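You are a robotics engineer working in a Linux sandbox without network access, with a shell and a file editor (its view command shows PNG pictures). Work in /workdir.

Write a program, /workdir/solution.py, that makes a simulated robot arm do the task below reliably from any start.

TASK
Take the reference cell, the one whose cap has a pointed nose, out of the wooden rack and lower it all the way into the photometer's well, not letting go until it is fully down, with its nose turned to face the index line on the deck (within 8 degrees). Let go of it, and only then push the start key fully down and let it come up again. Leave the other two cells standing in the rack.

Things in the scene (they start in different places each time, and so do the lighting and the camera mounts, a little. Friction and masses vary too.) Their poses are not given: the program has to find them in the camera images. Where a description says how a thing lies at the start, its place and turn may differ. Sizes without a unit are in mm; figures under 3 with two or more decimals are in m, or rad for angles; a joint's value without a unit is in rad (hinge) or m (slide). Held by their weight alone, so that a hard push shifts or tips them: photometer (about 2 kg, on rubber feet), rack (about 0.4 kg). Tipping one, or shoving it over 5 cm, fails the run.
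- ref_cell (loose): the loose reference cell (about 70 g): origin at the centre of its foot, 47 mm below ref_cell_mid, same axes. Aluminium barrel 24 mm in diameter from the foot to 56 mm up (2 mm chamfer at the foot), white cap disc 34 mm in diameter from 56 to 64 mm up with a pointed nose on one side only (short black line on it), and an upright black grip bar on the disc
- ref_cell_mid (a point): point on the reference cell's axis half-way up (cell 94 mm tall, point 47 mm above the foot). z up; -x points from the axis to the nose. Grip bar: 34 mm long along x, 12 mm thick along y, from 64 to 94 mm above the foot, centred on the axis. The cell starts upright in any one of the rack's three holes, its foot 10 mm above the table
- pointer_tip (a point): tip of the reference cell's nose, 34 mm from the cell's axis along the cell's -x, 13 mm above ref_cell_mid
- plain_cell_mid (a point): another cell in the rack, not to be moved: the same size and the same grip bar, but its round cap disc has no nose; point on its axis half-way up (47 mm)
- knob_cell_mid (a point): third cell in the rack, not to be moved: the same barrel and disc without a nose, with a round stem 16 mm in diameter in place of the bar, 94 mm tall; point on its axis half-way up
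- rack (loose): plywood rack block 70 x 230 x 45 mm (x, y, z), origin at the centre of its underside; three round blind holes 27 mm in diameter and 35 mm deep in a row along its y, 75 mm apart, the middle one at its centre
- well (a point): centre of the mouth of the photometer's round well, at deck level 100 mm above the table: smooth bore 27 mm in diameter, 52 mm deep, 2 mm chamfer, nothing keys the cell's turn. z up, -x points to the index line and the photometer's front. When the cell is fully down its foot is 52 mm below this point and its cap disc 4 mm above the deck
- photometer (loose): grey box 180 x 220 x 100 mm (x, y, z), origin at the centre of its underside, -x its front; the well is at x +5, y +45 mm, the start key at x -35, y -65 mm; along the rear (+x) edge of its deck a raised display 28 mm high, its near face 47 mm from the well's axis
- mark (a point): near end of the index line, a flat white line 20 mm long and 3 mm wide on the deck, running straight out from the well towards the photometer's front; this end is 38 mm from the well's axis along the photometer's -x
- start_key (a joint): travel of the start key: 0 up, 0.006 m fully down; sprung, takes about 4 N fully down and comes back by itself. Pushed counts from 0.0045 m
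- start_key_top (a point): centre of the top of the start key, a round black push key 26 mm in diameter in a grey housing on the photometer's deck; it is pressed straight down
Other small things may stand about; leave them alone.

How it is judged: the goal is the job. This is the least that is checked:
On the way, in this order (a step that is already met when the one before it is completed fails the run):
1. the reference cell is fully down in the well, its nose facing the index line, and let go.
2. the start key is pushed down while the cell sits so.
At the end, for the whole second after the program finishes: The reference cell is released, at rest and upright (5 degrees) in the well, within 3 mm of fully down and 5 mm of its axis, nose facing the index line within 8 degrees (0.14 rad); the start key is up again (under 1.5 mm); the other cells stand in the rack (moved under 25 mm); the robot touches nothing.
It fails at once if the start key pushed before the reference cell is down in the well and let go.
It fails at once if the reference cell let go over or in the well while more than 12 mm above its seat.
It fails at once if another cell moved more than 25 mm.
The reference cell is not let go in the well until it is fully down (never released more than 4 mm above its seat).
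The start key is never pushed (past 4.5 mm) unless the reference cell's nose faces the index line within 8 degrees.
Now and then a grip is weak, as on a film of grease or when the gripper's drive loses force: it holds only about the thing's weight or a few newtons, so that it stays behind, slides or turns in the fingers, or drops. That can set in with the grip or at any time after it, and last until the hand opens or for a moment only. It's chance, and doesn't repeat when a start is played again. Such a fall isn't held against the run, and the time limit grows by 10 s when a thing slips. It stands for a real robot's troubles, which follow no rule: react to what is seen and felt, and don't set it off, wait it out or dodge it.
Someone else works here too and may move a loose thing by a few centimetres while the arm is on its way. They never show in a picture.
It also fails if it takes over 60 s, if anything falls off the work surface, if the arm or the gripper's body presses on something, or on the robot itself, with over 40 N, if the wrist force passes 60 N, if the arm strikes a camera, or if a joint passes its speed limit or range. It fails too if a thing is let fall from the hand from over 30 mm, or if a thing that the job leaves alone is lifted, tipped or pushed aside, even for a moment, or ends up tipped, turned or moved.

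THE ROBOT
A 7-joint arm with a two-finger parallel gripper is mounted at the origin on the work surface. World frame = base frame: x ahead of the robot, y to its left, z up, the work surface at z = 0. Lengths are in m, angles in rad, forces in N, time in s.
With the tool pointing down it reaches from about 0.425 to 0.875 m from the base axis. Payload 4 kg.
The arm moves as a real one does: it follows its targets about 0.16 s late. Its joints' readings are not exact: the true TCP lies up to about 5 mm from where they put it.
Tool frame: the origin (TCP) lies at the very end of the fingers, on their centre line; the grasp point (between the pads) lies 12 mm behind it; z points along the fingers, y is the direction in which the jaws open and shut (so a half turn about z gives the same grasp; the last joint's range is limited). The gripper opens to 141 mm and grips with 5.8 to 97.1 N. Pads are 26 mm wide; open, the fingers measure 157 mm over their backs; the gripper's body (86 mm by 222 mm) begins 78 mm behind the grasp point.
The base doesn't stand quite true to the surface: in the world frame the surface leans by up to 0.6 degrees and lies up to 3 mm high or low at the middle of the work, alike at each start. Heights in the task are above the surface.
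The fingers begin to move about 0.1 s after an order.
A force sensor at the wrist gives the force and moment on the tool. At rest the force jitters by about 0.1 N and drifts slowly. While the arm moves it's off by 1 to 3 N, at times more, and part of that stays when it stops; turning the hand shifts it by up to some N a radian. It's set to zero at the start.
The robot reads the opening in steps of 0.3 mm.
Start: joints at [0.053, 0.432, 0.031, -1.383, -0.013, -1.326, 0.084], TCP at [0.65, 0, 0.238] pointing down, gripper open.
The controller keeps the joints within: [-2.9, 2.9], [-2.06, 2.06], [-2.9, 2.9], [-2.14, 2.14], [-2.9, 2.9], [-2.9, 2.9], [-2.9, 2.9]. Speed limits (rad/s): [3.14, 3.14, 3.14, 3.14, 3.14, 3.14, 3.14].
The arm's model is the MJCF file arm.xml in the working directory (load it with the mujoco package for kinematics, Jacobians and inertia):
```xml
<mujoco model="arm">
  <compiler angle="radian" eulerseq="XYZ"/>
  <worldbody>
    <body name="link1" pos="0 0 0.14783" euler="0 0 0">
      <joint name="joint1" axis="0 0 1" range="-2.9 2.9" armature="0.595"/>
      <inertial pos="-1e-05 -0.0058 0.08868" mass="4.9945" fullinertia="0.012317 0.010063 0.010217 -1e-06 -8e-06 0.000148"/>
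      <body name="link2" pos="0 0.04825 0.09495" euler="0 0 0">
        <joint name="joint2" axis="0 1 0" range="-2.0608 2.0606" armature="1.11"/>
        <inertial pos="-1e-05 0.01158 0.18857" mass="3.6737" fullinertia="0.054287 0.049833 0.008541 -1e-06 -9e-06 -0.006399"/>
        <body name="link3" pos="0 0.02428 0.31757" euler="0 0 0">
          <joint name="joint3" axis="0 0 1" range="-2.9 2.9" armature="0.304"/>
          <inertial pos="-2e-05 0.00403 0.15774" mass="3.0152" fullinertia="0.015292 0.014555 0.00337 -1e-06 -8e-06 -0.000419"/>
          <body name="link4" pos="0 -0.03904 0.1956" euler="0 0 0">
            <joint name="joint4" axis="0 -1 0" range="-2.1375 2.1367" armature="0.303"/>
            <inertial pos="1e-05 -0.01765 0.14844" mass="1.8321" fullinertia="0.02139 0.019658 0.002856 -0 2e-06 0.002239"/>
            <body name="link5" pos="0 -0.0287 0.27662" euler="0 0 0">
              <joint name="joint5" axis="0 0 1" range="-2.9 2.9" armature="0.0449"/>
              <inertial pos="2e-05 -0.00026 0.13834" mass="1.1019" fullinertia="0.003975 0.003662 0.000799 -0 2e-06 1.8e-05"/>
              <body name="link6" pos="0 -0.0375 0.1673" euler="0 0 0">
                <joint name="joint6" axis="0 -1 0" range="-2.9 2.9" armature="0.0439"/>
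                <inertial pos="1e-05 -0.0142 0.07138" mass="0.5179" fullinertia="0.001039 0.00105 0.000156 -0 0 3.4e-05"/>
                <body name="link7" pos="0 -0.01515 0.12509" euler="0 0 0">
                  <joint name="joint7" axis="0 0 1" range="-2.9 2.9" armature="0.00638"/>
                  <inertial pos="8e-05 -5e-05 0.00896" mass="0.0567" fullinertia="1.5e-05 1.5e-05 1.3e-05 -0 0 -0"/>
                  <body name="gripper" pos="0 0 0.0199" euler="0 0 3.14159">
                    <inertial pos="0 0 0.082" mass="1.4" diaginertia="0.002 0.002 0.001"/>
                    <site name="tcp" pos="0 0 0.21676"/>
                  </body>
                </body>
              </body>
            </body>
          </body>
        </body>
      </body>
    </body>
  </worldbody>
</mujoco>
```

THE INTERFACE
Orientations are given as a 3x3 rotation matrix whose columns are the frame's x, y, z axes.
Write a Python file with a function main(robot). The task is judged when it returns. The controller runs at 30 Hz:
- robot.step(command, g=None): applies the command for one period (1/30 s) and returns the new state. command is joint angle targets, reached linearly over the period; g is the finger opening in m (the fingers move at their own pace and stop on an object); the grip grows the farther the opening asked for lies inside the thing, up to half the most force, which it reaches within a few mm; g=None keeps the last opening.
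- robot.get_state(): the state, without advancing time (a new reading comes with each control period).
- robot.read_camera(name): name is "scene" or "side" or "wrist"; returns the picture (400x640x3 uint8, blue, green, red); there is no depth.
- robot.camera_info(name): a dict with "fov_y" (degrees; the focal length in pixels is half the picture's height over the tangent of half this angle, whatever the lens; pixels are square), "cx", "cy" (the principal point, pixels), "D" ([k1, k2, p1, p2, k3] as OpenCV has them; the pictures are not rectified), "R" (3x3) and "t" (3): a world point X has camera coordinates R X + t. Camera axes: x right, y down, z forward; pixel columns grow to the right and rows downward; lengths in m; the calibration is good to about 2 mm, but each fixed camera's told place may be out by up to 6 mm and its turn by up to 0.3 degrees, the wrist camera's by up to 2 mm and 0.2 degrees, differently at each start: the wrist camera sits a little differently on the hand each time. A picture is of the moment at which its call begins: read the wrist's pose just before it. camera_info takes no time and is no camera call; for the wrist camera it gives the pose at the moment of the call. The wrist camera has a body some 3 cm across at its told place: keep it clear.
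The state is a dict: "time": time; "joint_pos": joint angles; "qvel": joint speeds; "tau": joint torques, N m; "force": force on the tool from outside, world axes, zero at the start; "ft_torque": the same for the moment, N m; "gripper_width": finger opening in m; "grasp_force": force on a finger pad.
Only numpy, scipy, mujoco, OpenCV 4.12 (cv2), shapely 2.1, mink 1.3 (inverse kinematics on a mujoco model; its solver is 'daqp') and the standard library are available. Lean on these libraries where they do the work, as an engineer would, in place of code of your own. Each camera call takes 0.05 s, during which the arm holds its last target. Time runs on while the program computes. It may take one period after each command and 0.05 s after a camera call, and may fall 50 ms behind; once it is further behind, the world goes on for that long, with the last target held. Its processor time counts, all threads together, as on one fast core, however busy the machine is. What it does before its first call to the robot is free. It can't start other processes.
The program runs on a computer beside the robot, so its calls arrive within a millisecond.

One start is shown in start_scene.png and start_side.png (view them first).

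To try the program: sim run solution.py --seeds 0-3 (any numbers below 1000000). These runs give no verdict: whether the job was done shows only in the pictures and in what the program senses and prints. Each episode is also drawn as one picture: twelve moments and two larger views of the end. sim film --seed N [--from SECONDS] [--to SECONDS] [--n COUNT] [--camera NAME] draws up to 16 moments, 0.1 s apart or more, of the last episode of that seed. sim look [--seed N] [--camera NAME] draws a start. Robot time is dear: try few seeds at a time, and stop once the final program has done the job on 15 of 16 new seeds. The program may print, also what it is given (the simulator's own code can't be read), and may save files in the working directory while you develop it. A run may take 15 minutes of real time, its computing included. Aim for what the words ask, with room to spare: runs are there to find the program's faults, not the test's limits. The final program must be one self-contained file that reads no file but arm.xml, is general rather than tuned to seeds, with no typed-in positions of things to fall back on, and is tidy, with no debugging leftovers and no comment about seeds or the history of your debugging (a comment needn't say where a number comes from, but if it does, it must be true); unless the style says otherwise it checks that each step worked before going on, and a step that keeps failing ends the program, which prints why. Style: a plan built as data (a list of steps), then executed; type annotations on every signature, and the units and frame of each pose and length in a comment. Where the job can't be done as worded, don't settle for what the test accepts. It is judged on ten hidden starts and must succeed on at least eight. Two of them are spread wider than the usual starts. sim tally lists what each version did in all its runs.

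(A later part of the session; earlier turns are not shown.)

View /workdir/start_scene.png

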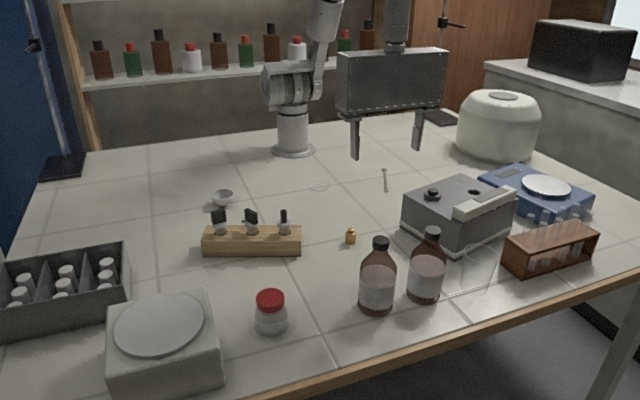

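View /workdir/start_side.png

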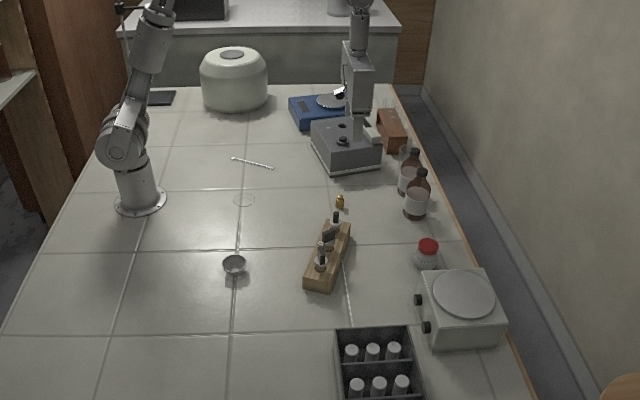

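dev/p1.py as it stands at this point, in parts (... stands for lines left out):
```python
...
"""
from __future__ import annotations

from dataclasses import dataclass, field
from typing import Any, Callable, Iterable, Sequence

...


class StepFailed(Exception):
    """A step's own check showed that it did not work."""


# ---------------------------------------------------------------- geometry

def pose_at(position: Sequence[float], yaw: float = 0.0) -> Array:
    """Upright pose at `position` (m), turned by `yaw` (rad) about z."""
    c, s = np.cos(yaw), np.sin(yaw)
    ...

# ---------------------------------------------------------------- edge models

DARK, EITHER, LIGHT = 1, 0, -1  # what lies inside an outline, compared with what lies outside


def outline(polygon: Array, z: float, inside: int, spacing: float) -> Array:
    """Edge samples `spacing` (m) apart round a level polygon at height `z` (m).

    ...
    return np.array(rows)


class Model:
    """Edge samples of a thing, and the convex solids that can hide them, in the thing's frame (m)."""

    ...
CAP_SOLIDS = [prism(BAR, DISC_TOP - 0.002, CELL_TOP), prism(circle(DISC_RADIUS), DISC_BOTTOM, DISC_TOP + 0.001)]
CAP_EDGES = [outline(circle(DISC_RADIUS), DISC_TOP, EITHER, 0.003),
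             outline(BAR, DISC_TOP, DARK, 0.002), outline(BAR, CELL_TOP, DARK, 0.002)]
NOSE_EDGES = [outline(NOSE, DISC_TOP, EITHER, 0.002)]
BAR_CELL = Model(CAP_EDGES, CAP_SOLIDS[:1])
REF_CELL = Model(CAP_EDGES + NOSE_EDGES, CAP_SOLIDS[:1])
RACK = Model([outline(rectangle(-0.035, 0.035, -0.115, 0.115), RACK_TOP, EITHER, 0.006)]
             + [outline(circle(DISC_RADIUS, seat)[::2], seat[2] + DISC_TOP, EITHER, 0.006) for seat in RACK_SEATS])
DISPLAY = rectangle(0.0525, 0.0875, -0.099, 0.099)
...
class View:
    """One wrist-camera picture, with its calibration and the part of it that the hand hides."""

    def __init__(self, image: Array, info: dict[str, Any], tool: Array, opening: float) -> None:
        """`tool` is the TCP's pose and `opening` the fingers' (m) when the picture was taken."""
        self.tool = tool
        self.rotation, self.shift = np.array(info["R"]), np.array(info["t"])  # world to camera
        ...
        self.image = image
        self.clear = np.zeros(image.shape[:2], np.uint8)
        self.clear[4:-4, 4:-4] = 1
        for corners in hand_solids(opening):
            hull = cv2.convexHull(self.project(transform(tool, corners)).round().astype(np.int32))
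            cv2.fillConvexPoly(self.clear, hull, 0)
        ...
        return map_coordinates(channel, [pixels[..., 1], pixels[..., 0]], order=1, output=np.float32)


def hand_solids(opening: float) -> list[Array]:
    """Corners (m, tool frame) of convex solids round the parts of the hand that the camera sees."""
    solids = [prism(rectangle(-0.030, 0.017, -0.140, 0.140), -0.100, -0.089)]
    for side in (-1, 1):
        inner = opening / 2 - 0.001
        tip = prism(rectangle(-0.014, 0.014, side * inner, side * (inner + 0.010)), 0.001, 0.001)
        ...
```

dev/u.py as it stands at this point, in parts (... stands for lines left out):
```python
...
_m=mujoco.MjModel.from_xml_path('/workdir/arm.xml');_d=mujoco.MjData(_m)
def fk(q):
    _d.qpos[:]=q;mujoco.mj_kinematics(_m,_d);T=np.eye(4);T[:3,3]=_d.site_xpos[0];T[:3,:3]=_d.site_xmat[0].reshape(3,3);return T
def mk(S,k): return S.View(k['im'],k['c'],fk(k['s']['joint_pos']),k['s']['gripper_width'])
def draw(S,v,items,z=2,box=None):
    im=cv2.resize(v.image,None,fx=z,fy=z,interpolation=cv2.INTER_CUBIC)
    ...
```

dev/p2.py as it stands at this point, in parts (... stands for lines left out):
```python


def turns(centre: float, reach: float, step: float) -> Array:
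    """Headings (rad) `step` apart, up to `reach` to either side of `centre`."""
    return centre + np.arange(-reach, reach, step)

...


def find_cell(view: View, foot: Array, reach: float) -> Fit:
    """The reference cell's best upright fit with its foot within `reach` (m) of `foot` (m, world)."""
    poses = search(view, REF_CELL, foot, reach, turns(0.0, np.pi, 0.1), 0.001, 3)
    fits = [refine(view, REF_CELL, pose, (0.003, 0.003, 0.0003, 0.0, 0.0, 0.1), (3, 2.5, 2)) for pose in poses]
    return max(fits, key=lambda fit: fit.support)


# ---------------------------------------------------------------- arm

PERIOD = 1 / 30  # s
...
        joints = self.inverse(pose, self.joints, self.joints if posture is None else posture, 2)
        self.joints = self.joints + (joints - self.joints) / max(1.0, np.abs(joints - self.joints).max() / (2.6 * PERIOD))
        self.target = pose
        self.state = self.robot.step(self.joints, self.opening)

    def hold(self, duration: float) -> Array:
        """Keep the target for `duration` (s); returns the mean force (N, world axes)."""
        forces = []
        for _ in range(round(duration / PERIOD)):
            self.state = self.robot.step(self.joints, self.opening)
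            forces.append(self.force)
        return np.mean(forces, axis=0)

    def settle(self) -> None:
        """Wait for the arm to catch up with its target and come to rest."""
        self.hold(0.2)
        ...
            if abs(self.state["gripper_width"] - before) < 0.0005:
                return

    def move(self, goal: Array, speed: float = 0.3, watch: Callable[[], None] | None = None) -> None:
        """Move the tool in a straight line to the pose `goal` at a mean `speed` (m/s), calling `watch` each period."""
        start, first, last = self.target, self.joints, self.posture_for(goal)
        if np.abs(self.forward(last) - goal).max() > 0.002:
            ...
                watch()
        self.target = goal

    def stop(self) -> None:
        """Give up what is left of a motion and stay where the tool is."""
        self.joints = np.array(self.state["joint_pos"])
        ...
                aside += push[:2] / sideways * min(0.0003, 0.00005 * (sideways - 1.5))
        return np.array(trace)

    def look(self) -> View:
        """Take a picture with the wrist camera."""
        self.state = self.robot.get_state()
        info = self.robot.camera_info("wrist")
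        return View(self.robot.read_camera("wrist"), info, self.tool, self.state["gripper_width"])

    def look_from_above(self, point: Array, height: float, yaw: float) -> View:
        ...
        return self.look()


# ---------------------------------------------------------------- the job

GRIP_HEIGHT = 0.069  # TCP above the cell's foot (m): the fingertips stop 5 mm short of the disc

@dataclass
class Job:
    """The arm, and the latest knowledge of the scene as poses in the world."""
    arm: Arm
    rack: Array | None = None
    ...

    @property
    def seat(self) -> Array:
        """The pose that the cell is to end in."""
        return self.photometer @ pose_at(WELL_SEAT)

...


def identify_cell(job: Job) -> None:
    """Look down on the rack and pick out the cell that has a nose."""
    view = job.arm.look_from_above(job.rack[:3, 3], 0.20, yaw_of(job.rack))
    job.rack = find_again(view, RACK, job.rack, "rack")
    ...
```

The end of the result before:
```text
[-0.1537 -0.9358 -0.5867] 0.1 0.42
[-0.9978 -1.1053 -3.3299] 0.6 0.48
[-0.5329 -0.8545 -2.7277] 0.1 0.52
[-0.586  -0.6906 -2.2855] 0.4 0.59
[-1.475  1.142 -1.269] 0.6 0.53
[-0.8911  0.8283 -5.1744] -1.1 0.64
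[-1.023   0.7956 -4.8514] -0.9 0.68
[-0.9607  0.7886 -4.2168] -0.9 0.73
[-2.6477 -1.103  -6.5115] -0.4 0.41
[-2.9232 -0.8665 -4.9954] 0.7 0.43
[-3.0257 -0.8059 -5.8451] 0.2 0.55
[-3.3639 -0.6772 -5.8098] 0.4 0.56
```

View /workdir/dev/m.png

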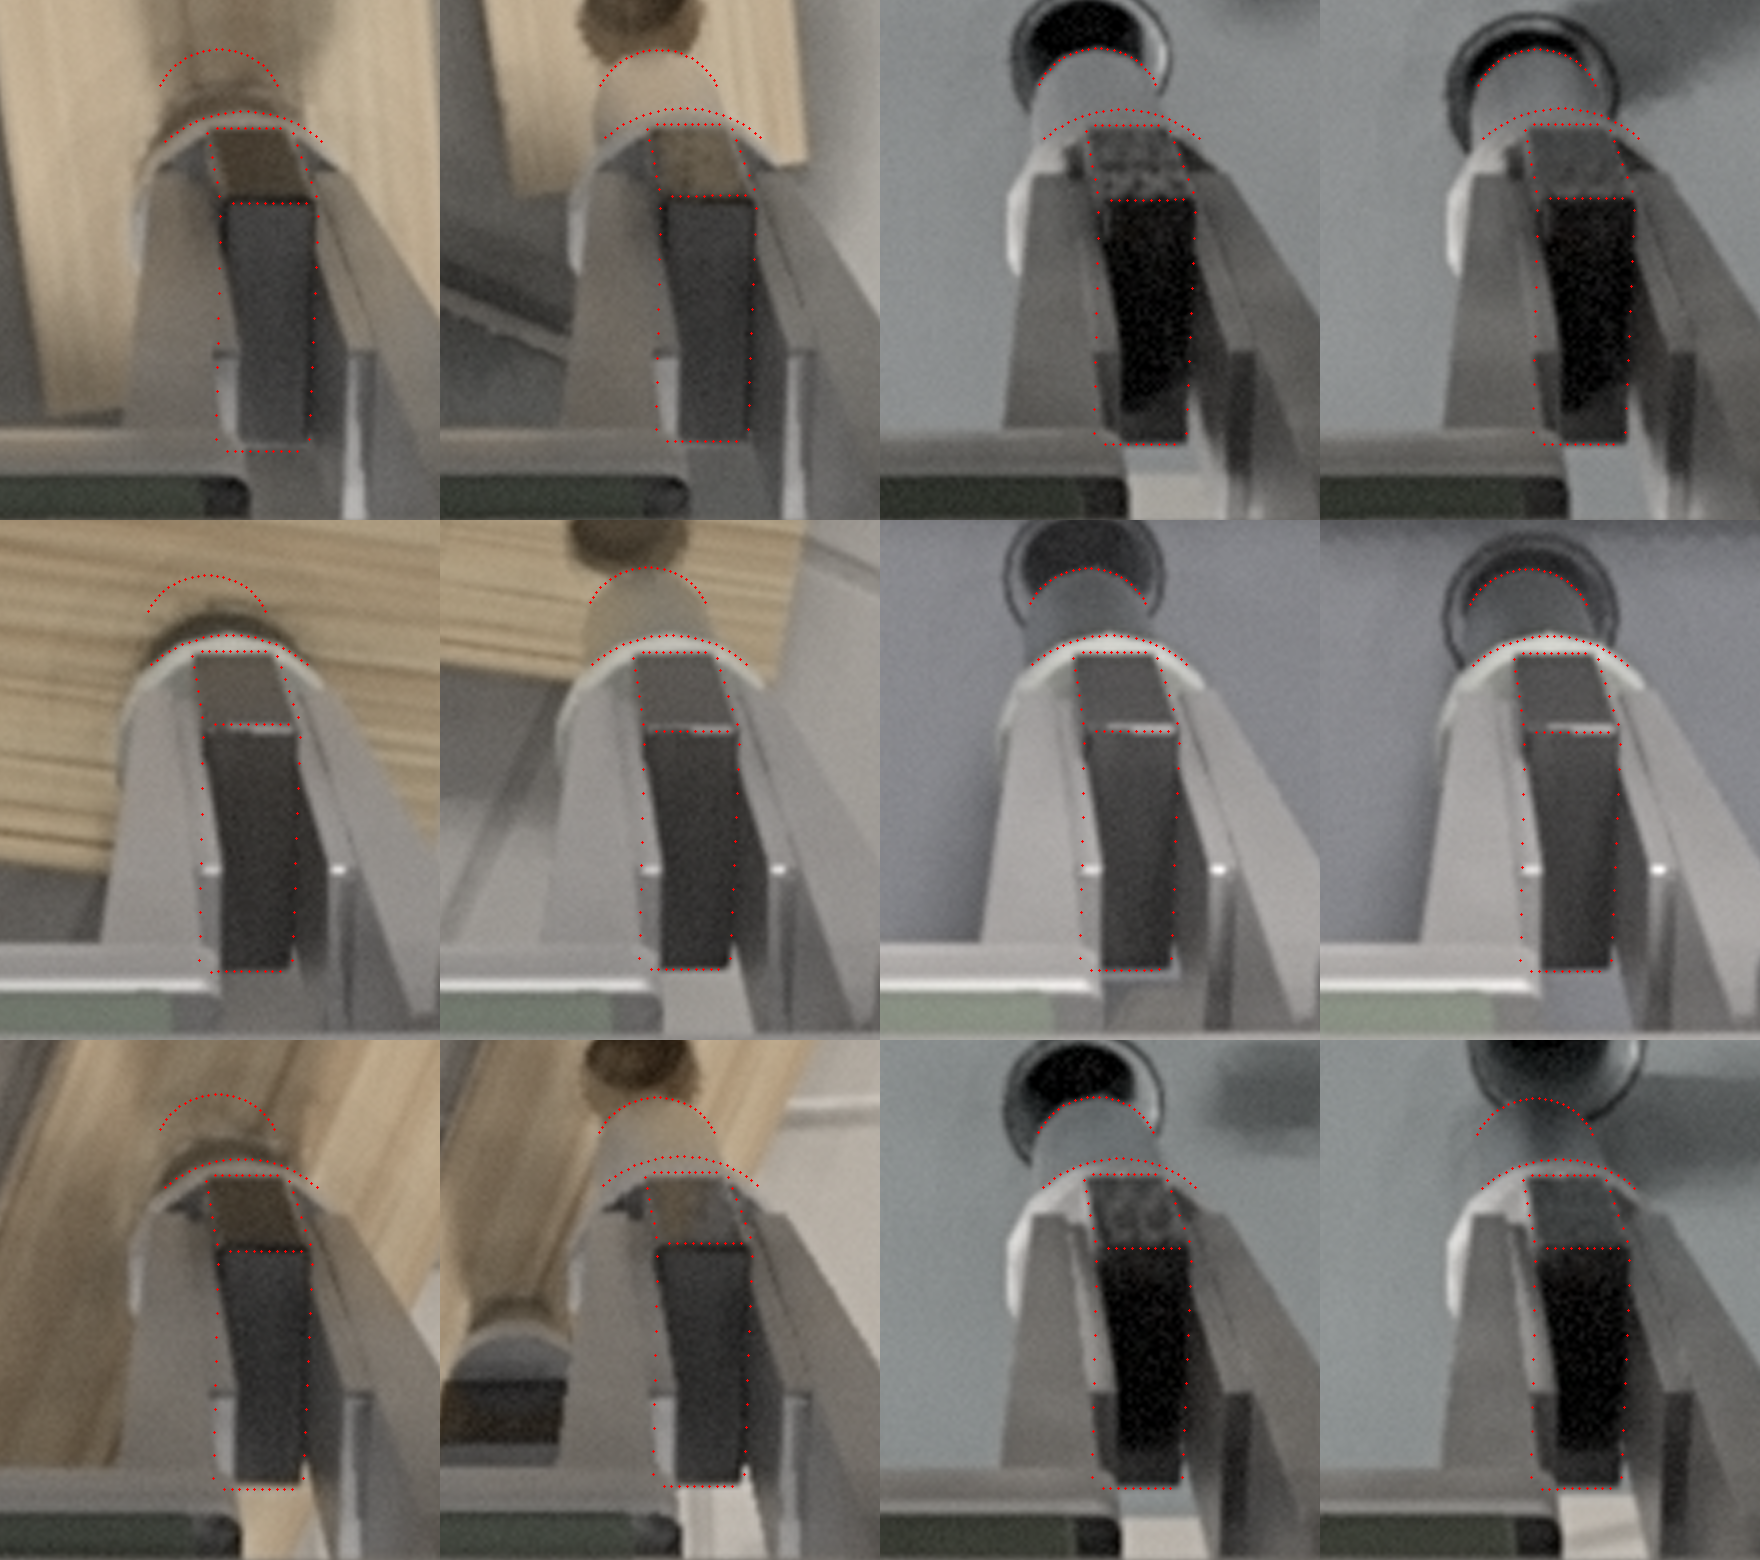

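```bash
cd /workdir/dev; python - <<'E'
s=open('p1.py').read()
s=s.replace('''NOSE_EDGES = [outline(NOSE, DISC_TOP, EITHER, 0.002)]
BAR_CELL = Model(CAP_EDGES, CAP_SOLIDS[:1])
REF_CELL = Model(CAP_EDGES + NOSE_EDGES, CAP_SOLIDS[:1])
''','''NOSE_EDGES = [outline(NOSE, DISC_TOP, EITHER, 0.002),
              outline(rectangle(-0.0315, -0.0225, -0.0008, 0.0008), DISC_TOP, DARK, 0.002)]
REF_CELL = Model(CAP_EDGES + NOSE_EDGES, CAP_SOLIDS[:1])
# What shows of a cell between the fingers, from its +x side; the origin is on its axis, PINCH (m) above the foot.
PINCH = 0.081
HELD_CELL = Model([segment((0.017, -0.005, DISC_TOP), (0.017, 0.005, DISC_TOP), DARK, 0.001),
                   segment((0.017, -0.005, CELL_TOP), (0.017, 0.005, CELL_TOP), EITHER, 0.001),
                   segment((-0.017, 0.005, CELL_TOP), (-0.017, -0.005, CELL_TOP), EITHER, 0.001),
                   segment((0.017, -0.006, CELL_TOP), (0.017, -0.006, DISC_TOP), LIGHT, 0.004),
                   segment((0.017, 0.006, DISC_TOP), (0.017, 0.006, CELL_TOP), LIGHT, 0.004),
                   outline(np.roll(circle(DISC_RADIUS), 4, axis=0), DISC_BOTTOM, EITHER, 0.0016)[:16],
                   outline(np.roll(circle(BARREL_RADIUS), 6, axis=0), 0.002, EITHER, 0.0012)[:24]])
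HELD_CELL.points[:, 2] -= PINCH
''')
a=s.index('def outline');b=s.index('class Model')
s=s[:a]+'''def segment(start: Sequence[float], end: Sequence[float], left: int, spacing: float) -> Array:
    """Edge samples `spacing` (m) apart from `start` to `end` (m).

    Each row holds a point (m), the unit tangent there and the shade that shows on the edge's left.
    """
    run = np.subtract(end, start)
    length = np.linalg.norm(run)
    count = max(1, round(length / spacing))
    return np.array([[*(start + share * run), *(run / length), left] for share in (np.arange(count) + 0.5) / count])


def outline(polygon: Array, z: float, inside: int, spacing: float) -> Array:
    """Edge samples `spacing` (m) apart round a level, anticlockwise polygon at height `z` (m)."""
    return np.vstack([segment((*start, z), (*end, z), inside, spacing)
                      for start, end in zip(polygon, np.roll(polygon, -1, axis=0))])


'''+s[b:]
s=s.replace("# what lies inside an outline, compared with what lies outside","# the shade on an edge's left, compared with that on its right")
s=s.replace('''tool: Array, opening: float) -> None:
        """`tool` is the TCP's pose and `opening` the fingers' (m) when the picture was taken."""''','''tool: Array, blind: Iterable[Array]) -> None:
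        """`tool` is the TCP's pose at the time; `blind` has the corners (m, tool frame) of solids to leave out."""''')
s=s.replace("for corners in hand_solids(opening):","for corners in blind:")
s=s.replace('''def hand_solids(opening: float) -> list[Array]:
    """Corners (m, tool frame) of convex solids round the parts of the hand that the camera sees."""
    solids = [prism(rectangle(-0.030, 0.017, -0.140, 0.140), -0.100, -0.089)]
''','''HAND_SHADE = prism(rectangle(-0.030, 0.016, -0.140, 0.140), -0.100, -0.089)  # m, tool frame: covers the hand's body


def hand_solids(opening: float) -> list[Array]:
    """Corners (m, tool frame) of convex solids that cover the hand in the picture, at a finger `opening` (m)."""
    solids = [HAND_SHADE]
''')
open('p1.py','w').write(s)
u=open('u.py').read().replace("k['s']['gripper_width'])","[S.HAND_SHADE] if held else S.hand_solids(k['s']['gripper_width']))").replace("def mk(S,k)","def mk(S,k,held=False)")
open('u.py','w').write(u)
s=open('p2.py').read()
a=s.index('# ---------------------------------------------------------------- arm');b=s.index('# ---------------------------------------------------------------- the job')
arm=s[a:b]
arm=arm.replace('''    def look(self) -> View:
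        """Take a picture with the wrist camera."""''','''    def look(self, between_fingers: bool = False) -> View:
        """Take a picture with the wrist camera; the fingers' part of it is left out unless `between_fingers`."""''')
arm=arm.replace('''        return View(self.robot.read_camera("wrist"), info, self.tool, self.state["gripper_width"])''','''        blind = [HAND_SHADE] if between_fingers else hand_solids(self.state["gripper_width"])
        return View(self.robot.read_camera("wrist"), info, self.tool, blind)''')
arm=arm.replace('''        self.state = self.robot.step(self.joints, self.opening)

    def hold''','''        self.state = self.robot.step(self.joints, self.opening)
        if self.opening == SQUEEZE and self.state["gripper_width"] < BAR_THICKNESS - 0.004:
            self.stop()
            raise CellLost("the cell has slipped out of the fingers")

    def hold''')
arm=arm.replace('''speed: float = 0.3, watch: Callable[[], None] | None = None) -> None:
        """Move the tool in a straight line to the pose `goal` at a mean `speed` (m/s), calling `watch` each period."""''','''speed: float = 0.3) -> None:
        """Move the tool in a straight line to the pose `goal` at a mean `speed` (m/s)."""''')
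arm=arm.replace('''            if watch:
                watch()
''','')
open('p3.py','w').write(arm)
s=open('p1.py').read()
s=s.replace('''did not work."""
''','''did not work."""


class CellLost(StepFailed):
    """The reference cell is neither in the fingers nor where it should be."""
''')
open('p1.py','w').write(s)
E
cat > p2.py <<'E'


def turns(centre: float, reach: float, step: float) -> Array:
    """Headings (rad) `step` apart, up to `reach` to either side of `centre`."""
    return centre + np.arange(-reach, reach, step)


def best_fit(view: View, model: Model, guesses: Iterable[Array], slack: Sequence[float],
             spans: Sequence[float] = (6, 4, 2.5, 2.5)) -> Fit:
    """Refine each pose in `guesses` and keep the one that explains the most edge."""
    return max((refine(view, model, guess, slack, spans) for guess in guesses), key=lambda fit: fit.support * fit.seen)


def find_block(view: View, model: Model, guesses: Iterable[Array], name: str, z_slack: float = 0.004) -> Array:
    """Pose of the rack or the photometer, whose height the guesses may miss by `z_slack` (m)."""
    fit = best_fit(view, model, guesses, (0.01, 0.01, z_slack, 0.0, 0.0, 0.1))
    print(name, fit.pose[:3, 3].round(4), round(yaw_of(fit.pose), 3), round(fit.support, 2), fit.seen)  # DBG
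    if fit.support < 0.3 or fit.seen < 40:
        raise StepFailed(f"the {name} is not to be seen")
    return fit.pose


def find_again(view: View, model: Model, pose: Array, name: str, z_slack: float = 0.004) -> Array:
    """Pose of a block last seen at `pose`, which someone may have moved by some centimetres since."""
    guesses = search(view, model, pose[:3, 3], 0.07, turns(yaw_of(pose), 0.4, 0.05), 0.003, 2)
    return find_block(view, model, [pose, *guesses], name, z_slack)


def find_upright_cell(view: View, foot: Array, reach: float) -> Fit:
    """The reference cell's best upright fit with its foot within `reach` (m) of `foot` (m, world)."""
    guesses = search(view, REF_CELL, foot, reach, turns(0.0, np.pi, 0.1), 0.001, 3)
    return best_fit(view, REF_CELL, guesses, (0.003, 0.003, 0.0, 0.0, 0.0, 0.1), (3, 2.5, 2))


NOSE_SPOTS = Model([outline(NOSE.mean(axis=0) + share * (NOSE - NOSE.mean(axis=0)), DISC_TOP, EITHER, 0.001)
                    for share in (0.3, 0.5, 0.7)], CAP_SOLIDS)


def nose_evidence(view: View, cell: Array) -> float:
    """Share of the nose's place, on a cell in the rack at pose `cell`, that shows something other than plywood."""
    spots = NOSE_SPOTS.points[NOSE_SPOTS.unhidden(transform(np.linalg.inv(cell), view.eye))]
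    return float(view.sample(view.clear - view.plywood, view.project(transform(cell, spots))).sum() / (len(spots) + 5))


E
cat > p4.py <<'E'
# ---------------------------------------------------------------- the job

HOLD = tool_down((0, 0, 0.069), 0.0)  # the tool's pose in the cell's frame: fingertips 5 mm short of the disc
CARRY_HEIGHT = DISPLAY_TOP + 0.015  # of the cell's foot above the surface (m)
WELL_DEPTH = DECK - WELL_SEAT[2]  # m
NOSE_TOLERANCE = np.radians(4.0)
SURVEY_SPOTS = ((0.60, 0.0), (0.56, -0.15), (0.66, 0.15))  # camera places (m, world) that cover the arm's reach


@dataclass
class Job:
    """The arm, and the latest knowledge of the scene as poses in the world."""
    arm: Arm
    rack: Array | None = None
    photometer: Array | None = None
    cell: Array | None = None  # where the reference cell stands, or last stood
    support: str = "rack"  # what it stands in or on: "rack", "photometer" or "table"
    grip: Array | None = None  # the held cell's pose in the tool frame

    @property
    def seat(self) -> Array:
        """The pose that the cell is to end in."""
        return self.photometer @ pose_at(WELL_SEAT)

    def tool_for(self, cell: Array) -> Array:
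        """The tool pose that puts the held cell at the pose `cell`."""
        return cell @ np.linalg.inv(self.grip)

    def update_photometer(self, view: View) -> None:
        """Find the photometer afresh."""
        self.photometer = find_again(view, PHOTOMETER, self.photometer, "photometer")


def survey(job: Job) -> None:
    """Find the rack and the photometer in pictures from high above the work area."""
    job.rack = job.photometer = None
    for spot in SURVEY_SPOTS:
        view = job.arm.look_from_above(np.array(spot), 0.40, 0.0)
        count, _, sizes, centres = cv2.connectedComponentsWithStats(view.plywood)
        with suppress(StepFailed):
            if job.rack is None and count > 1:
                wood = view.on_plane(centres[1 + np.argmax(sizes[1:, cv2.CC_STAT_AREA])], RACK_TOP) * [1, 1, 0]
                guesses = search(view, RACK, wood, 0.07, turns(0.0, np.pi / 2, 0.08), 0.004, 4)
                job.rack = find_block(view, RACK, guesses, "rack")
        with suppress(StepFailed):
            if job.photometer is None:
                guesses = search(view, PHOTOMETER, view.eye * [1, 1, 0], 0.36, turns(0.0, np.pi, 0.08), 0.004, 4)
                job.photometer = find_block(view, PHOTOMETER, guesses, "photometer")
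        if job.rack is not None and job.photometer is not None:
            return
    raise StepFailed(f"the {'rack' if job.rack is None else 'photometer'} is not to be seen")


def identify_cell(job: Job) -> None:
    """Look down on the rack and pick out the cell that has a nose."""
    for _ in range(2):
        aim = job.rack[:3, 3]
        view = job.arm.look_from_above(aim, 0.20, yaw_of(job.rack))
        job.rack = find_again(view, RACK, job.rack, "rack")
        if np.linalg.norm((job.rack[:3, 3] - aim)[:2]) < 0.012:
            break
    fits = [find_upright_cell(view, foot, 0.003) for foot in transform(job.rack, RACK_SEATS)]
    poses = [fit.pose @ pose_at((0, 0, 0), turn) for fit in fits if fit.support > 0.3 for turn in (0.0, np.pi)]
    evidence = [nose_evidence(view, pose) for pose in poses] + [0.0, 0.0]
    print(np.round(evidence, 2), [round(f.support, 2) for f in fits])  # DBG
    second, first = np.sort(evidence)[-2:]
    if first < 0.5 or first - second < 0.25:
        raise StepFailed("no cell in the rack clearly has a nose")
    job.cell, job.support = poses[int(np.argmax(evidence))], "rack"


def follow_cell(job: Job) -> float:
    """Find the standing cell afresh from just above it; returns how far (m) it has moved."""
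    view, guess = job.arm.look(), job.cell
    if job.support == "rack":
        before, job.rack = job.rack, find_again(view, RACK, job.rack, "rack", z_slack=0.0)
        guess = job.rack @ np.linalg.inv(before) @ guess
    elif job.support == "photometer":
        before, job.photometer = job.photometer, find_again(view, PHOTOMETER, job.photometer, "photometer", z_slack=0.0)
        guess = job.photometer @ np.linalg.inv(before) @ guess
    guesses = search(view, REF_CELL, guess[:3, 3], 0.005, turns(yaw_of(guess), 0.2, 0.05), 0.001, 1)
    fit = best_fit(view, REF_CELL, [guess, *guesses], (0.003, 0.003, 0.0, 0.0, 0.0, 0.1), (4, 3, 2, 2))
    print('cell', ((fit.pose - job.cell)[:3, 3] * 1000).round(1), round(yaw_of(job.cell), 3), round(yaw_of(fit.pose), 3), round(fit.support, 2), fit.seen)  # DBG
    if fit.support < 0.3:
        raise CellLost("the cell is not where it was last seen")
    moved, job.cell = np.linalg.norm(fit.pose[:3, 3] - job.cell[:3, 3]), fit.pose
    return float(moved)


def approach_cell(job: Job) -> None:
    """Bring the parted fingers to just above the bar, following the cell if it is moved."""
    arm = job.arm
    arm.opening = AROUND_BAR
    arm.rise_to(job.cell[2, 3] + CELL_TOP + 0.015)
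    for _ in range(4):
        arm.move(raised(job.cell @ HOLD, 0.040))
        arm.settle()
        if follow_cell(job) < 0.004:
            return
    raise StepFailed("the cell does not stay in one place")


def grasp_cell(job: Job) -> None:
    """Lower the fingers round the bar and close them."""
    arm = job.arm
    arm.move(raised(job.cell @ HOLD, 0.034))
    trace = arm.feel_down(job.cell @ HOLD, lambda left: 0.025 if left > 0.022 else 0.05, 4.0)
    if trace[-1, 0] > (job.cell @ HOLD)[2, 3] + 0.004:
        arm.stop()
        raise StepFailed("the fingers met something on the way down")
    if follow_cell(job) > 0.004:
        raise StepFailed("the cell has moved")
    arm.set_fingers(SQUEEZE)
    job.grip = np.linalg.inv(arm.tool) @ job.cell
    job.grip = pose_at((job.grip[0, 3], 0.0, job.grip[2, 3])) @ POINT_DOWN  # the pads square and centre the bar
    print('grip', arm.state["gripper_width"], round(arm.state["grasp_force"], 1), arm.force.round(1), (job.grip[:3, 3] * 1000).round(1))  # DBG
    if abs(arm.state["gripper_width"] - BAR_THICKNESS) > 0.002:
        arm.set_fingers(AROUND_BAR)
        raise StepFailed("the fingers did not close on the bar")


def measure_grip(job: Job) -> float:
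    """Update the held cell's pose in the hand from a picture; returns how far (m) its foot has slipped."""
    view = job.arm.look(between_fingers=True)
    pinch = view.tool @ job.grip @ pose_at((0, 0, PINCH))
    slack, spans = (0.0004, 0.002, 0.005, 0.0, 0.05, 0.0), (4, 3, 2, 2)
    fit = refine(view, HELD_CELL, pinch, slack, spans)
    if fit.support < 0.45:
        guesses = [nudged(pinch, np.array([0, 0, slide, 0, swing, 0]))
                   for slide in (0.005, 0.0, -0.006, -0.012, -0.018) for swing in (-0.12, 0.0, 0.12)]
        fit = best_fit(view, HELD_CELL, guesses, slack, spans)
    grip = np.linalg.inv(view.tool) @ fit.pose @ pose_at((0, 0, -PINCH))
    print('  held', round(job.arm.state["time"], 1), (grip[:3, 3] * 1000).round(1), np.degrees(grip[0, 2]).round(1), round(fit.support, 2), round(job.arm.state["grasp_force"], 1))  # DBG
    slipped, job.grip = np.linalg.norm((grip - job.grip)[:3, 3]), grip
    return float(slipped)


def lift_cell(job: Job) -> None:
    """Raise the cell straight up to carrying height."""
    arm = job.arm
    arm.move(raised(arm.target, job.photometer[2, 3] + CARRY_HEIGHT - job.cell[2, 3]))
    measure_grip(job)


def carry_cell(job: Job) -> None:
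    """Bring the cell over the well, turned as it is to end."""
    arm = job.arm
    arm.move(job.tool_for(raised(job.seat, CARRY_HEIGHT - WELL_SEAT[2])))
    arm.settle()
    job.update_photometer(arm.look())


def align_cell(job: Job) -> None:
    """Line the cell's foot up just above the well's mouth, following the photometer if it is moved."""
    arm = job.arm
    for _ in range(5):
        measure_grip(job)
        arm.move(job.tool_for(raised(job.seat, WELL_DEPTH + 0.010)))
        arm.settle()
        job.update_photometer(arm.look())
        measure_grip(job)
        if np.linalg.norm((job.tool_for(job.seat) - arm.target)[:2, 3]) < 0.002:
            return
    raise StepFailed("the cell does not come into line with the well")


def lower_cell(job: Job) -> None:
    """Lower the cell until it is felt to stand on the bottom of the well."""
    arm = job.arm
    beyond = 0.009  # m past the seat: leaves room for the cell to slide in the fingers
    trace = arm.feel_down(raised(job.tool_for(job.seat), -beyond),
                          lambda left: 0.035 if 0.008 < left - beyond < WELL_DEPTH - 0.006 else 0.015, 4.0)
    arm.stop()
    print('seat', trace[-1], (arm.tool @ job.grip)[2, 3] - job.seat[2, 3], arm.force.round(1))  # DBG
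    measure_grip(job)
    short = (arm.tool @ job.grip)[2, 3] - job.seat[2, 3]
    if short > 0.004 or trace[-1, 1] < 4.0:
        arm.move(raised(arm.target, WELL_DEPTH + 0.015 - short))
        raise StepFailed(f"the cell stopped {short * 1000:.0f} mm above its seat")


def release_cell(job: Job) -> None:
    """Let go of the cell and draw the fingers clear of it."""
    job.arm.set_fingers(AROUND_BAR)
    if job.arm.state["gripper_width"] < AROUND_BAR - 0.005:
        raise StepFailed("the fingers did not open")
    job.arm.move(raised(job.arm.target, 0.050))


def check_cell(job: Job) -> None:
    """Look down on the well: the cell must stand in it with its nose to the index line."""
    view = job.arm.look_from_above(transform(job.seat, [0.025, 0.0, 0.0]), 0.23, yaw_of(job.seat))
    job.update_photometer(view)
    fit = find_upright_cell(view, job.seat[:3, 3], 0.004)
    error = np.linalg.inv(job.seat) @ fit.pose
    print('in well', (error[:3, 3] * 1000).round(1), np.degrees(yaw_of(error)).round(1), round(fit.support, 2))  # DBG
    if fit.support < 0.4:
        raise CellLost("the cell is not in the well")
    job.cell, job.support = fit.pose, "photometer"
    if abs(yaw_of(error)) > NOSE_TOLERANCE:
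        raise StepFailed(f"the nose is {np.degrees(yaw_of(error)):.0f} degrees off the index line")


def push_key(job: Job) -> None:
    """Push the start key down to its stop with the shut fingers, and let it come up again."""
    arm = job.arm
    arm.opening = SHUT
    key = tool_down(KEY_TOP, 0.0)  # the tool's pose on the key, photometer frame
    arm.move(raised(job.photometer @ key, 0.040))
    for height in (0.040, 0.010):
        arm.move(raised(job.photometer @ key, height))
        arm.settle()
        job.update_photometer(arm.look())
    arm.move(raised(job.photometer @ key, 0.008))
    trace = arm.feel_down(raised(job.photometer @ key, -0.013), lambda left: 0.012, 7.0)
    arm.hold(0.1)
    arm.stop()
    arm.move(raised(arm.target, 0.050))
    untouched = trace[trace[:, 1] < 0.9]
    travel = untouched[-1, 0] - trace[-1, 0] if len(untouched) else 0.0
    depth = (job.photometer @ key)[2, 3] - trace[-1, 0]
    print('key', round(travel * 1000, 1), round(depth * 1000, 1), trace[-1])  # DBG
    if trace[-1, 1] < 7.0 or travel < 0.0035 or depth < 0.002:
        raise StepFailed(f"the key gave way by {travel * 1000:.1f} mm only")


# ---------------------------------------------------------------- the plan

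@dataclass(frozen=True)
class Step:
    """One action of the plan, and the action to go back to when its check fails."""
    action: Callable[[Job], None]
    retry_from: Callable[[Job], None]


PLAN = [
    Step(survey, retry_from=survey),
    Step(identify_cell, retry_from=survey),
    Step(approach_cell, retry_from=survey),
    Step(grasp_cell, retry_from=approach_cell),
    Step(lift_cell, retry_from=approach_cell),
    Step(carry_cell, retry_from=carry_cell),
    Step(align_cell, retry_from=carry_cell),
    Step(lower_cell, retry_from=align_cell),
    Step(release_cell, retry_from=release_cell),
    Step(check_cell, retry_from=approach_cell),
    Step(push_key, retry_from=check_cell),
    Step(check_cell, retry_from=approach_cell),
]
MOST_FAILURES = 4  # of any one step


def main(robot: Any) -> None:
    """Carry out the plan, going back where a step fails and giving up where one keeps failing."""
    job = Job(Arm(robot))
    actions = [step.action for step in PLAN]
    failures = [0] * len(PLAN)
    index = 0
    while index < len(PLAN):
        step = PLAN[index]
        try:
            step.action(job)
            index += 1
        except StepFailed as failure:
            failures[index] += 1
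            print(f"{job.arm.state['time']:.1f} s, {step.action.__name__}: {failure}")
            if failures[index] == MOST_FAILURES:
                print(f"Giving up: {step.action.__name__} keeps failing.")
                return
            if isinstance(failure, CellLost):
                job.arm.opening = OPEN
                job.arm.rise_to(0.2)
                index = 0
                continue
            index = actions.index(step.retry_from)
    print(f"Done after {job.arm.state['time']:.1f} s.")
E
python - <<'E'
s=open('p3.py').read()
s=s.replace('''    def stop(self)''','''    def rise_to(self, height: float) -> None:
        """Move straight up until the TCP is at least at `height` (m)."""
        if self.target[2, 3] < height - 0.001:
            self.move(raised(self.target, height - self.target[2, 3]))

    def stop(self)''')
open('p3.py','w').write(s)
s=open('p1.py').read()
s=s.replace("from dataclasses import dataclass, field","from contextlib import suppress\nfrom dataclasses import dataclass")
open('p1.py','w').write(s)
E
cat > b.sh <<'E'
cd /workdir/dev; cat p1.py p2.py p3.py p4.py > full.py; cat full.py wrap.py > run.py; grep -v '# DBG' full.py > ../solution.py
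E
sh b.sh; cat > t3.py <<'E'
from u import *
import full as S
class R:
    def get_state(s): return dict(joint_pos=np.array([0.053, 0.432, 0.031, -1.383, -0.013, -1.326, 0.084]),gripper_width=.14)
    def camera_info(s,n): return pickle.load(open(glob.glob('d/p*')[0],'rb'))[0][2]['c']
    def read_camera(s,n): return np.full((400,640,3),100,np.uint8)
arm=S.Arm(R())
if __name__=='__main__':
  for p in [(.42,-.1,.08),(.38,-.1,.2),(.45,-.25,.08),(.65,-.3,.08),(.7,-.35,.2),(.33,0,.2)]:
    w=[]
    for y in np.arange(0,6.28,.03):
        T=S.tool_down(p,y);q=arm.posture_for(T);w.append((np.abs(arm.forward(q)-T).max(),abs(q[2]),q))
    print(p,max(x[0] for x in w),max(w,key=lambda x:x[1])[2])
E
python t3.py; cd ..; sim run dev/run.py --seeds 3-10 | grep -v drawn
```

```text
seed 3: ran (22.72 s, 0.47 s of it while the program computed)
  peaks (forces smoothed over 0.04 s; joint_speed as a share of its limit): {'wrist_N': 12.95, 'joint_speed': 0.59}; upsets: ['photometer was moved 25 mm at 8.3 s']
  printed:
    rack [ 0.5837 -0.2553 -0.0018] -0.037 0.4 148
    photometer [ 0.6399  0.1714 -0.0016] 0.223 0.8 176
    rack [ 0.5836 -0.2608 -0.0054] -0.044 0.46 148
    [0.11 0.19 0.94 0.03 0.   0.29 0.   0.  ] [0.34, 0.8, 0.46]
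    rack [ 0.5827 -0.2615 -0.0054] -0.043 0.52 110
    cell [0.1 0.9 0. ] 0.802 0.806 0.55 111
    rack [ 0.5831 -0.262  -0.0054] -0.04 0.43 95
    cell [ 0.  -0.4  0. ] 0.806 0.797 0.5 102
    grip 0.011655 48.5 [-0.1  0.3  0.6] [-0.3  0.  69.1]
      held 7.3 [-1.6 -0.3 66.7] 0.9 0.5 48.5
    photometer [ 0.628   0.1913 -0.0036] 0.226 0.81 208
      held 9.4 [-0.6 -0.5 65.2] 0.1 0.55 48.5
    photometer [ 0.6281  0.191  -0.0039] 0.227 0.75 187
      held 10.2 [ 0.  -0.6 65. ] -0.3 0.65 48.5
    seat [0.11480684 5.62902236] 0.005764904756925926 [-0.3  0.5  7.2]
      held 13.1 [-10.4   0.1  66.6] 7.5 0.48 48.5
    13.6 s, lower_cell: the cell stopped 4 mm above its seat
      held 13.6 [-19.9   3.   73.3] 13.7 0.57 48.5
    photometer [ 0.6278  0.1906 -0.0039] 0.223 0.71 141
      held 14.6 [-19.9   3.4  73.9] 13.5 0.61 48.5
    seat [0.16660175 4.90211308] 0.045673565841261636 [-3.6 -0.6  9.2]
      held 16.1 [-20.    3.   73.4] 13.7 0.63 48.5
    16.4 s, lower_cell: the cell stopped 46 mm above its seat
      held 16.4 [-20.5   3.1  74.6] 13.9 0.63 48.5
    photometer [ 0.6278  0.1907 -0.004 ] 0.222 0.69 141
      held 17.0 [-19.7   3.1  73. ] 13.6 0.65 48.5
    seat [0.16659787 5.56121073] 0.0467567816890848 [-3.5 -0.8  9.3]
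      held 18.7 [-19.9   3.2  73.5] 13.6 0.65 48.5
    19.0 s, lower_cell: the cell stopped 46 mm above its seat
      held 19.0 [-19.6   3.   72.3] 13.7 0.64 48.5
    photometer [ 0.6278  0.1908 -0.0037] 0.222 0.68 141
      held 19.6 [-19.9   3.1  73.3] 13.7 0.63 48.5
    seat [0.16647883 7.87001974] 0.04596102431088596 [-4.9 -1.1 11.6]
      held 21.1 [-19.4   3.   72.1] 13.5 0.63 48.5
    21.4 s, lower_cell: the cell stopped 47 mm above its seat
    Giving up: lower_cell keeps failing.
    dev/d/r16644_10229_301.pkl
seed 4: ran (21.37 s, 0.62 s of it while the program computed)
  peaks (forces smoothed over 0.04 s; joint_speed as a share of its limit): {'wrist_N': 14.55, 'joint_speed': 0.35}
  printed:
    rack [ 0.5199 -0.1345 -0.006 ] -0.029 0.68 148
    photometer [ 0.5805  0.1357 -0.0043] -0.247 0.84 248
    rack [ 0.5191 -0.1357 -0.0066] -0.027 0.59 148
    [0.03 0.03 0.94 0.04 0.   0.  ] [0.58, 0.79, 0.25]
    rack [ 0.5191 -0.1366 -0.0066] -0.028 0.54 138
    cell [ 0.9 -0.9  0. ] -0.121 -0.111 0.55 113
    rack [ 0.5194 -0.1372 -0.0066] -0.029 0.47 128
    cell [-0.9 -0.3  0. ] -0.111 -0.102 0.54 102
    grip 0.011655 48.5 [0.1 0.  0.5] [-1.   0.  69.1]
      held 7.1 [-2.5  0.1 70.9] 0.8 0.43 48.5
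    photometer [ 0.5815  0.1336 -0.0062] -0.247 0.75 200
      held 8.6 [-2.3 -0.1 71.8] 0.4 0.48 48.5
    photometer [ 0.5814  0.1334 -0.0059] -0.247 0.82 191
      held 9.4 [-2.4  0.1 72.2] 0.4 0.5 48.5
    seat [0.11210119 7.23628923] -0.002228117419766057 [-2.   0.4  9.3]
      held 12.7 [-4.8  0.6 72. ] 1.9 0.5 48.5
    photometer [ 0.5811  0.1344 -0.0059] -0.25 0.69 223
    in well [ 1.4 -0.5  0. ] -0.5 0.71
    photometer [ 0.5808  0.134  -0.0049] -0.249 0.69 211
    photometer [ 0.5808  0.1341 -0.0052] -0.253 0.65 192
    key 6.3 4.5 [0.11224046 8.78325757]
    photometer [ 0.5811  0.1344 -0.0059] -0.249 0.67 224
    in well [ 1.5 -0.4  0. ] -0.6 0.71
    Done after 19.8 s.
    dev/d/r16642_10230_609.pkl
seed 5: ran (14.58 s, 0.43 s of it while the program computed)
  peaks (forces smoothed over 0.04 s; joint_speed as a share of its limit): {'wrist_N': 3.8, 'joint_speed': 0.65}
  printed:
    rack [ 0.4499 -0.1859  0.0014] 0.007 0.43 148
    photometer [ 0.6406  0.1955 -0.0026] -0.128 0.84 173
    rack [ 0.4452 -0.1914 -0.0066] -0.009 0.58 148
    [0.94 0.   0.05 0.03 0.05 0.   0.   0.  ] [0.8, 0.62, 0.32]
    rack [ 0.4459 -0.1942 -0.0066] -0.025 0.42 73
    cell [-1.3 -2.7  0. ] -0.916 -0.922 0.56 113
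    rack [ 0.5055 -0.2323 -0.0066] -0.004 0.23 103
    6.1 s, grasp_cell: the rack is not to be seen
    rack [ 0.446  -0.1943 -0.0066] -0.027 0.41 72
    cell [-0.  -0.1  0. ] -0.922 -0.933 0.61 109
    rack [ 0.5054 -0.2324 -0.0066] -0.003 0.24 103
    8.5 s, grasp_cell: the rack is not to be seen
    rack [ 0.4458 -0.1942 -0.0066] -0.022 0.39 73
    cell [ 0.1 -0.2  0. ] -0.933 -0.935 0.61 109
    rack [ 0.5052 -0.2631 -0.0066] -0.004 0.23 115
    10.9 s, grasp_cell: the rack is not to be seen
    rack [ 0.4458 -0.1943 -0.0066] -0.024 0.39 70
    cell [-0.1  0.1  0. ] -0.935 -0.934 0.66 109
    rack [ 0.5053 -0.265  -0.0066] -0.003 0.22 114
    13.2 s, grasp_cell: the rack is not to be seen
    Giving up: grasp_cell keeps failing.
    dev/d/r16635_10231_306.pkl
seed 6: ran (21.84 s, 0.59 s of it while the program computed)
  peaks (forces smoothed over 0.04 s; joint_speed as a share of its limit): {'wrist_N': 16.43, 'joint_speed': 0.7}
  printed:
    rack [ 0.5307 -0.1457 -0.0043] -0.295 0.58 148
    photometer [ 5.19e-01  1.56e-01 -5.00e-04] -0.071 0.85 247
    rack [ 0.5297 -0.1473 -0.0038] -0.297 0.74 148
    [0.04 0.05 0.94 0.   0.   0.   0.   0.  ] [0.38, 0.9, 0.56]
    rack [ 0.5299 -0.1475 -0.0038] -0.297 0.65 94
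    cell [0.7 0.7 0. ] 0.88 0.886 0.62 109
    rack [ 0.53   -0.1478 -0.0038] -0.297 0.69 84
    cell [-0.1 -0.4  0. ] 0.886 0.877 0.49 102
    grip 0.011655 48.4 [-0.6  0.1  0. ] [-0.4  0.  69. ]
      held 7.4 [ 0.1 -0.4 65.5] -0.3 0.57 48.4
    photometer [ 0.5195  0.1547 -0.0027] -0.072 0.84 200
      held 9.1 [-0.4  0.  67.5] 0.1 0.53 48.4
    photometer [ 0.5196  0.1545 -0.0023] -0.073 0.86 192
      held 9.9 [-0.6  0.  67.9] 0.1 0.54 48.4
    seat [0.11563993 4.90803405] 0.002021693173812844 [-0.1  0.4  5.4]
      held 12.9 [-14.7   1.3  85.8] 9.9 0.54 48.4
    photometer [ 0.5191  0.1553 -0.0024] -0.074 0.62 223
    in well [ 0.2 -0.5  0. ] -0.0 0.75
    photometer [ 0.519   0.1547 -0.0011] -0.078 0.63 211
    photometer [ 0.5189  0.1548 -0.0014] -0.079 0.61 192
    key 6.6 8.0 [0.11262203 9.17225833]
    photometer [ 0.519   0.1552 -0.0027] -0.075 0.61 223
    in well [ 0.3 -0.5  0. ] -0.2 0.77
    Done after 20.3 s.
    dev/d/r16642_10232_756.pkl
seed 7: ran (21.5 s, 0.52 s of it while the program computed)
  peaks (forces smoothed over 0.04 s; joint_speed as a share of its limit): {'wrist_N': 15.38, 'joint_speed': 0.53}
  printed:
    rack [ 0.4444 -0.1324 -0.0035] 0.139 0.6 148
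    photometer [ 0.565   0.1505 -0.0029] -0.163 0.82 248
    rack [ 0.4435 -0.1331 -0.0048] 0.133 0.59 148
    [0.94 0.   0.02 0.   0.   0.   0.   0.  ] [0.75, 0.35, 0.51]
    rack [ 0.4431 -0.1346 -0.0048] 0.138 0.58 74
    cell [ 0.6 -1.7  0. ] -0.625 -0.614 0.65 111
    rack [ 0.4422 -0.1352 -0.0048] 0.144 0.48 59
    cell [-0.4 -0.1  0. ] -0.614 -0.629 0.49 102
    grip 0.011655 48.5 [-0.1 -0.5  0.3] [-0.3  0.  69.1]
      held 6.9 [-1.6 -0.5 68.7] 0.8 0.5 48.5
    photometer [ 0.5662  0.1488 -0.0037] -0.161 0.75 200
      held 8.7 [-1.5 -0.3 70.1] 0.5 0.57 48.5
    photometer [ 0.5665  0.1486 -0.0037] -0.16 0.87 191
      held 9.5 [-1.8 -0.1 71. ] 0.4 0.68 48.5
    seat [0.11423372 5.12209378] -0.0010796987572874936 [-1.1 -0.1  5.8]
      held 12.7 [-4.  -0.  71.5] 1.8 0.54 48.5
    photometer [ 0.5659  0.1495 -0.0037] -0.163 0.69 223
    in well [ 1.  -0.3  0. ] -0.1 0.81
    photometer [ 0.5657  0.1491 -0.0028] -0.165 0.7 211
    photometer [ 0.5657  0.1492 -0.0032] -0.166 0.69 192
    key 6.6 6.4 [0.11234586 9.13736044]
    photometer [ 0.5658  0.1495 -0.0039] -0.164 0.71 224
    in well [ 1.4 -0.4  0. ] 0.0 0.89
    Done after 20.0 s.
    dev/d/r16656_12009_394.pkl
seed 8: ran (23.22 s, 0.35 s of it while the program computed)
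  peaks (forces smoothed over 0.04 s; joint_speed as a share of its limit): {'wrist_N': 16.72, 'joint_speed': 0.57}; upsets: ['photometer was moved 16 mm at 9.8 s']
  printed:
    rack [ 0.4816 -0.2183 -0.    ] -0.116 0.56 148
    photometer [ 0.4691  0.1606 -0.0009] 0.176 0.83 237
    rack [ 0.4802 -0.2212 -0.0052] -0.116 0.65 148
    [0.94 0.27 0.02 0.   0.02 0.03 0.   0.  ] [0.83, 0.37, 0.52]
    rack [ 0.4798 -0.2225 -0.0052] -0.112 0.71 73
    cell [ 0.  -1.2  0. ] -0.943 -0.956 0.61 113
    rack [ 0.4798 -0.2226 -0.0052] -0.114 0.66 57
    cell [-0.  -0.1  0. ] -0.956 -0.952 0.61 102
    grip 0.011655 48.5 [-0.5  1.1  0.3] [ 0.1  0.  69. ]
      held 7.2 [-1.3 -0.1 71.6] 0.8 0.51 48.5
    photometer [ 0.4687  0.1605 -0.0026] 0.173 0.81 200
      held 9.3 [-1.4 -0.2 72. ] 0.7 0.54 48.5
    photometer [ 0.4775  0.1733 -0.0028] 0.172 0.74 198
      held 10.1 [-1.9 -0.1 72.5] 0.8 0.68 48.5
      held 10.1 [-2.  -0.1 72.7] 0.8 0.64 48.5
    photometer [ 0.4777  0.1733 -0.0029] 0.174 0.81 191
      held 11.1 [-1.7 -0.1 73. ] 0.5 0.62 48.5
    seat [0.11544012 4.80197219] -0.0027704040514329245 [-1.8 -0.2  8.7]
      held 14.4 [-4.  -0.  73.1] 2.0 0.47 48.5
    photometer [ 0.4772  0.1738 -0.0033] 0.171 0.69 222
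    in well [ 1.4 -0.6  0. ] -0.4 0.85
    photometer [ 0.4772  0.1736 -0.0024] 0.17 0.69 209
    photometer [ 0.4773  0.1735 -0.0024] 0.168 0.67 192
    key 6.5 6.8 [0.11287519 8.32602792]
    photometer [ 0.4772  0.1737 -0.0031] 0.173 0.69 223
    in well [ 1.4 -0.1  0. ] -0.1 0.82
    Done after 21.8 s.
    dev/d/r16664_13174_681.pkl
seed 9: ran (24.37 s, 0.37 s of it while the program computed)
  peaks (forces smoothed over 0.04 s; joint_speed as a share of its limit): {'wrist_N': 14.83, 'joint_speed': 0.7}; upsets: ['photometer was moved 22 mm at 10.4 s']
  printed:
    rack [ 0.4492 -0.284  -0.0062] 0.208 0.4 147
    photometer [ 0.6102  0.1906 -0.0018] 0.167 0.71 220
    rack [ 0.4481 -0.2835 -0.0059] 0.198 0.49 148
    [0.   0.   0.88 0.   0.   0.  ] [0.25, 0.52, 0.53]
    rack [ 0.4455 -0.2849 -0.0059] 0.198 0.38 97
    cell [-2.1 -0.9  0. ] -1.287 -1.276 0.6 109
    rack [ 0.445  -0.2853 -0.0059] 0.193 0.39 85
    cell [-0.2  0.2  0. ] -1.276 -1.278 0.54 102
    grip 0.011655 48.5 [-0.5 -0.6 -0.2] [-0.5  0.  69. ]
      held 8.0 [-1.4  0.3 69.9] 0.5 0.31 48.5
    photometer [ 0.6106  0.1895 -0.0035] 0.17 0.83 200
      held 10.0 [-1.6  0.7 69.7] 0.4 0.48 48.5
    photometer [ 0.5914  0.1785 -0.0033] 0.171 0.6 162
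      held 10.7 [-2.8  1.3 70.9] 1.1 0.41 48.5
      held 10.8 [-20.1   2.5  84.6] 13.3 0.57 48.5
    photometer [ 0.5911  0.1784 -0.0033] 0.167 0.64 148
      held 11.7 [-20.3   2.6  84.9] 13.3 0.5 48.5
    seat [0.16431474 6.04900869] 0.03201687911467703 [-4.9 -0.9 12. ]
      held 13.7 [-20.9   2.5  85.9] 13.5 0.59 48.4
    14.1 s, lower_cell: the cell stopped 31 mm above its seat
      held 14.1 [-20.5   2.5  85. ] 13.4 0.56 48.5
    photometer [ 0.5912  0.1783 -0.0038] 0.168 0.66 146
      held 14.7 [-21.    2.5  86. ] 13.5 0.5 48.5
    seat [0.16423172 6.85286853] 0.03129667250148097 [-5.8 -0.7 12.6]
      held 16.7 [-21.2   2.5  86.8] 13.6 0.57 48.4
    17.1 s, lower_cell: the cell stopped 30 mm above its seat
      held 17.1 [-20.8   2.7  86. ] 13.3 0.55 48.5
    photometer [ 0.5911  0.1782 -0.0032] 0.169 0.67 146
      held 17.7 [-21.1   2.7  86.8] 13.4 0.48 48.5
    seat [0.16420891 7.95931002] 0.029831199402521998 [-5.9 -1.1 13.3]
      held 19.6 [-21.6   2.7  87.8] 13.6 0.57 48.4
    20.1 s, lower_cell: the cell stopped 29 mm above its seat
      held 20.1 [-21.    2.8  86.8] 13.3 0.57 48.5
    photometer [ 0.5913  0.1783 -0.0038] 0.166 0.64 146
      held 20.6 [-21.4   2.6  87.6] 13.5 0.51 48.5
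    seat [0.16438046 5.72470095] 0.02969244275523314 [-5.1 -1.  11.9]
      held 22.6 [-21.7   2.7  88.1] 13.6 0.56 48.4
    23.1 s, lower_cell: the cell stopped 29 mm above its seat
    Giving up: lower_cell keeps failing.
    dev/d/r16667_13177_61.pkl
seed 10: ran (22.18 s, 0.33 s of it while the program computed)
  peaks (forces smoothed over 0.04 s; joint_speed as a share of its limit): {'wrist_N': 15.67, 'joint_speed': 0.39}
  printed:
    rack [ 0.4433 -0.2337 -0.0038] -0.049 0.46 143
    photometer [ 0.5305  0.1562 -0.0027] -0.206 0.82 248
    rack [ 0.4413 -0.2346 -0.0067] -0.059 0.5 148
    [0.94 0.09 0.   0.   0.19 0.   0.   0.  ] [0.74, 0.32, 0.51]
    rack [ 0.4407 -0.2361 -0.0067] -0.046 0.48 81
    cell [ 0.7 -1.6  0. ] -0.616 -0.617 0.61 111
    rack [ 0.4403 -0.2364 -0.0067] -0.044 0.37 67
    cell [-0.2 -0.1  0. ] -0.617 -0.62 0.5 102
    grip 0.011655 48.5 [ 0.2  0.1 -0.1] [-0.2  0.  69.1]
      held 7.5 [-1.7 -1.1 70.4] 0.8 0.53 48.5
    photometer [ 0.5312  0.1548 -0.0053] -0.206 0.74 200
      held 9.6 [-1.7 -1.1 71.5] 0.5 0.61 48.5
    photometer [ 0.5311  0.1546 -0.0051] -0.208 0.79 191
      held 10.4 [-2.  -1.  72.2] 0.5 0.69 48.5
    seat [0.11329836 8.35388765] -0.001875370791437625 [-1.8 -0.2 10.3]
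      held 13.7 [-4.6 -0.7 72.4] 2.1 0.49 48.5
    photometer [ 0.5307  0.1555 -0.0051] -0.209 0.71 223
    in well [ 1.8 -0.3  0. ] 0.3 0.81
    photometer [ 0.5305  0.1551 -0.0039] -0.211 0.75 211
    photometer [ 0.5304  0.155  -0.004 ] -0.213 0.74 192
    key 6.4 5.4 [0.112632   8.98246572]
    photometer [ 0.5308  0.1555 -0.0052] -0.209 0.69 224
    in well [ 1.7 -0.2  0. ] 0.3 0.78
    Done after 20.8 s.
    dev/d/r16665_13332_782.pkl
8 run
Traceback (most recent call last):
  File "/workdir/dev/t3.py", line 7, in <module>
    arm=S.Arm(R())
  File "/workdir/dev/full.py", line 388, in __init__
    self.model = mujoco.MjModel.from_xml_path("arm.xml")
                 ~~~~~~~~~~~~~~~~~~~~~~~~~~~~^^^^^^^^^^^
ValueError: ParseXML: Error opening file 'arm.xml'
```

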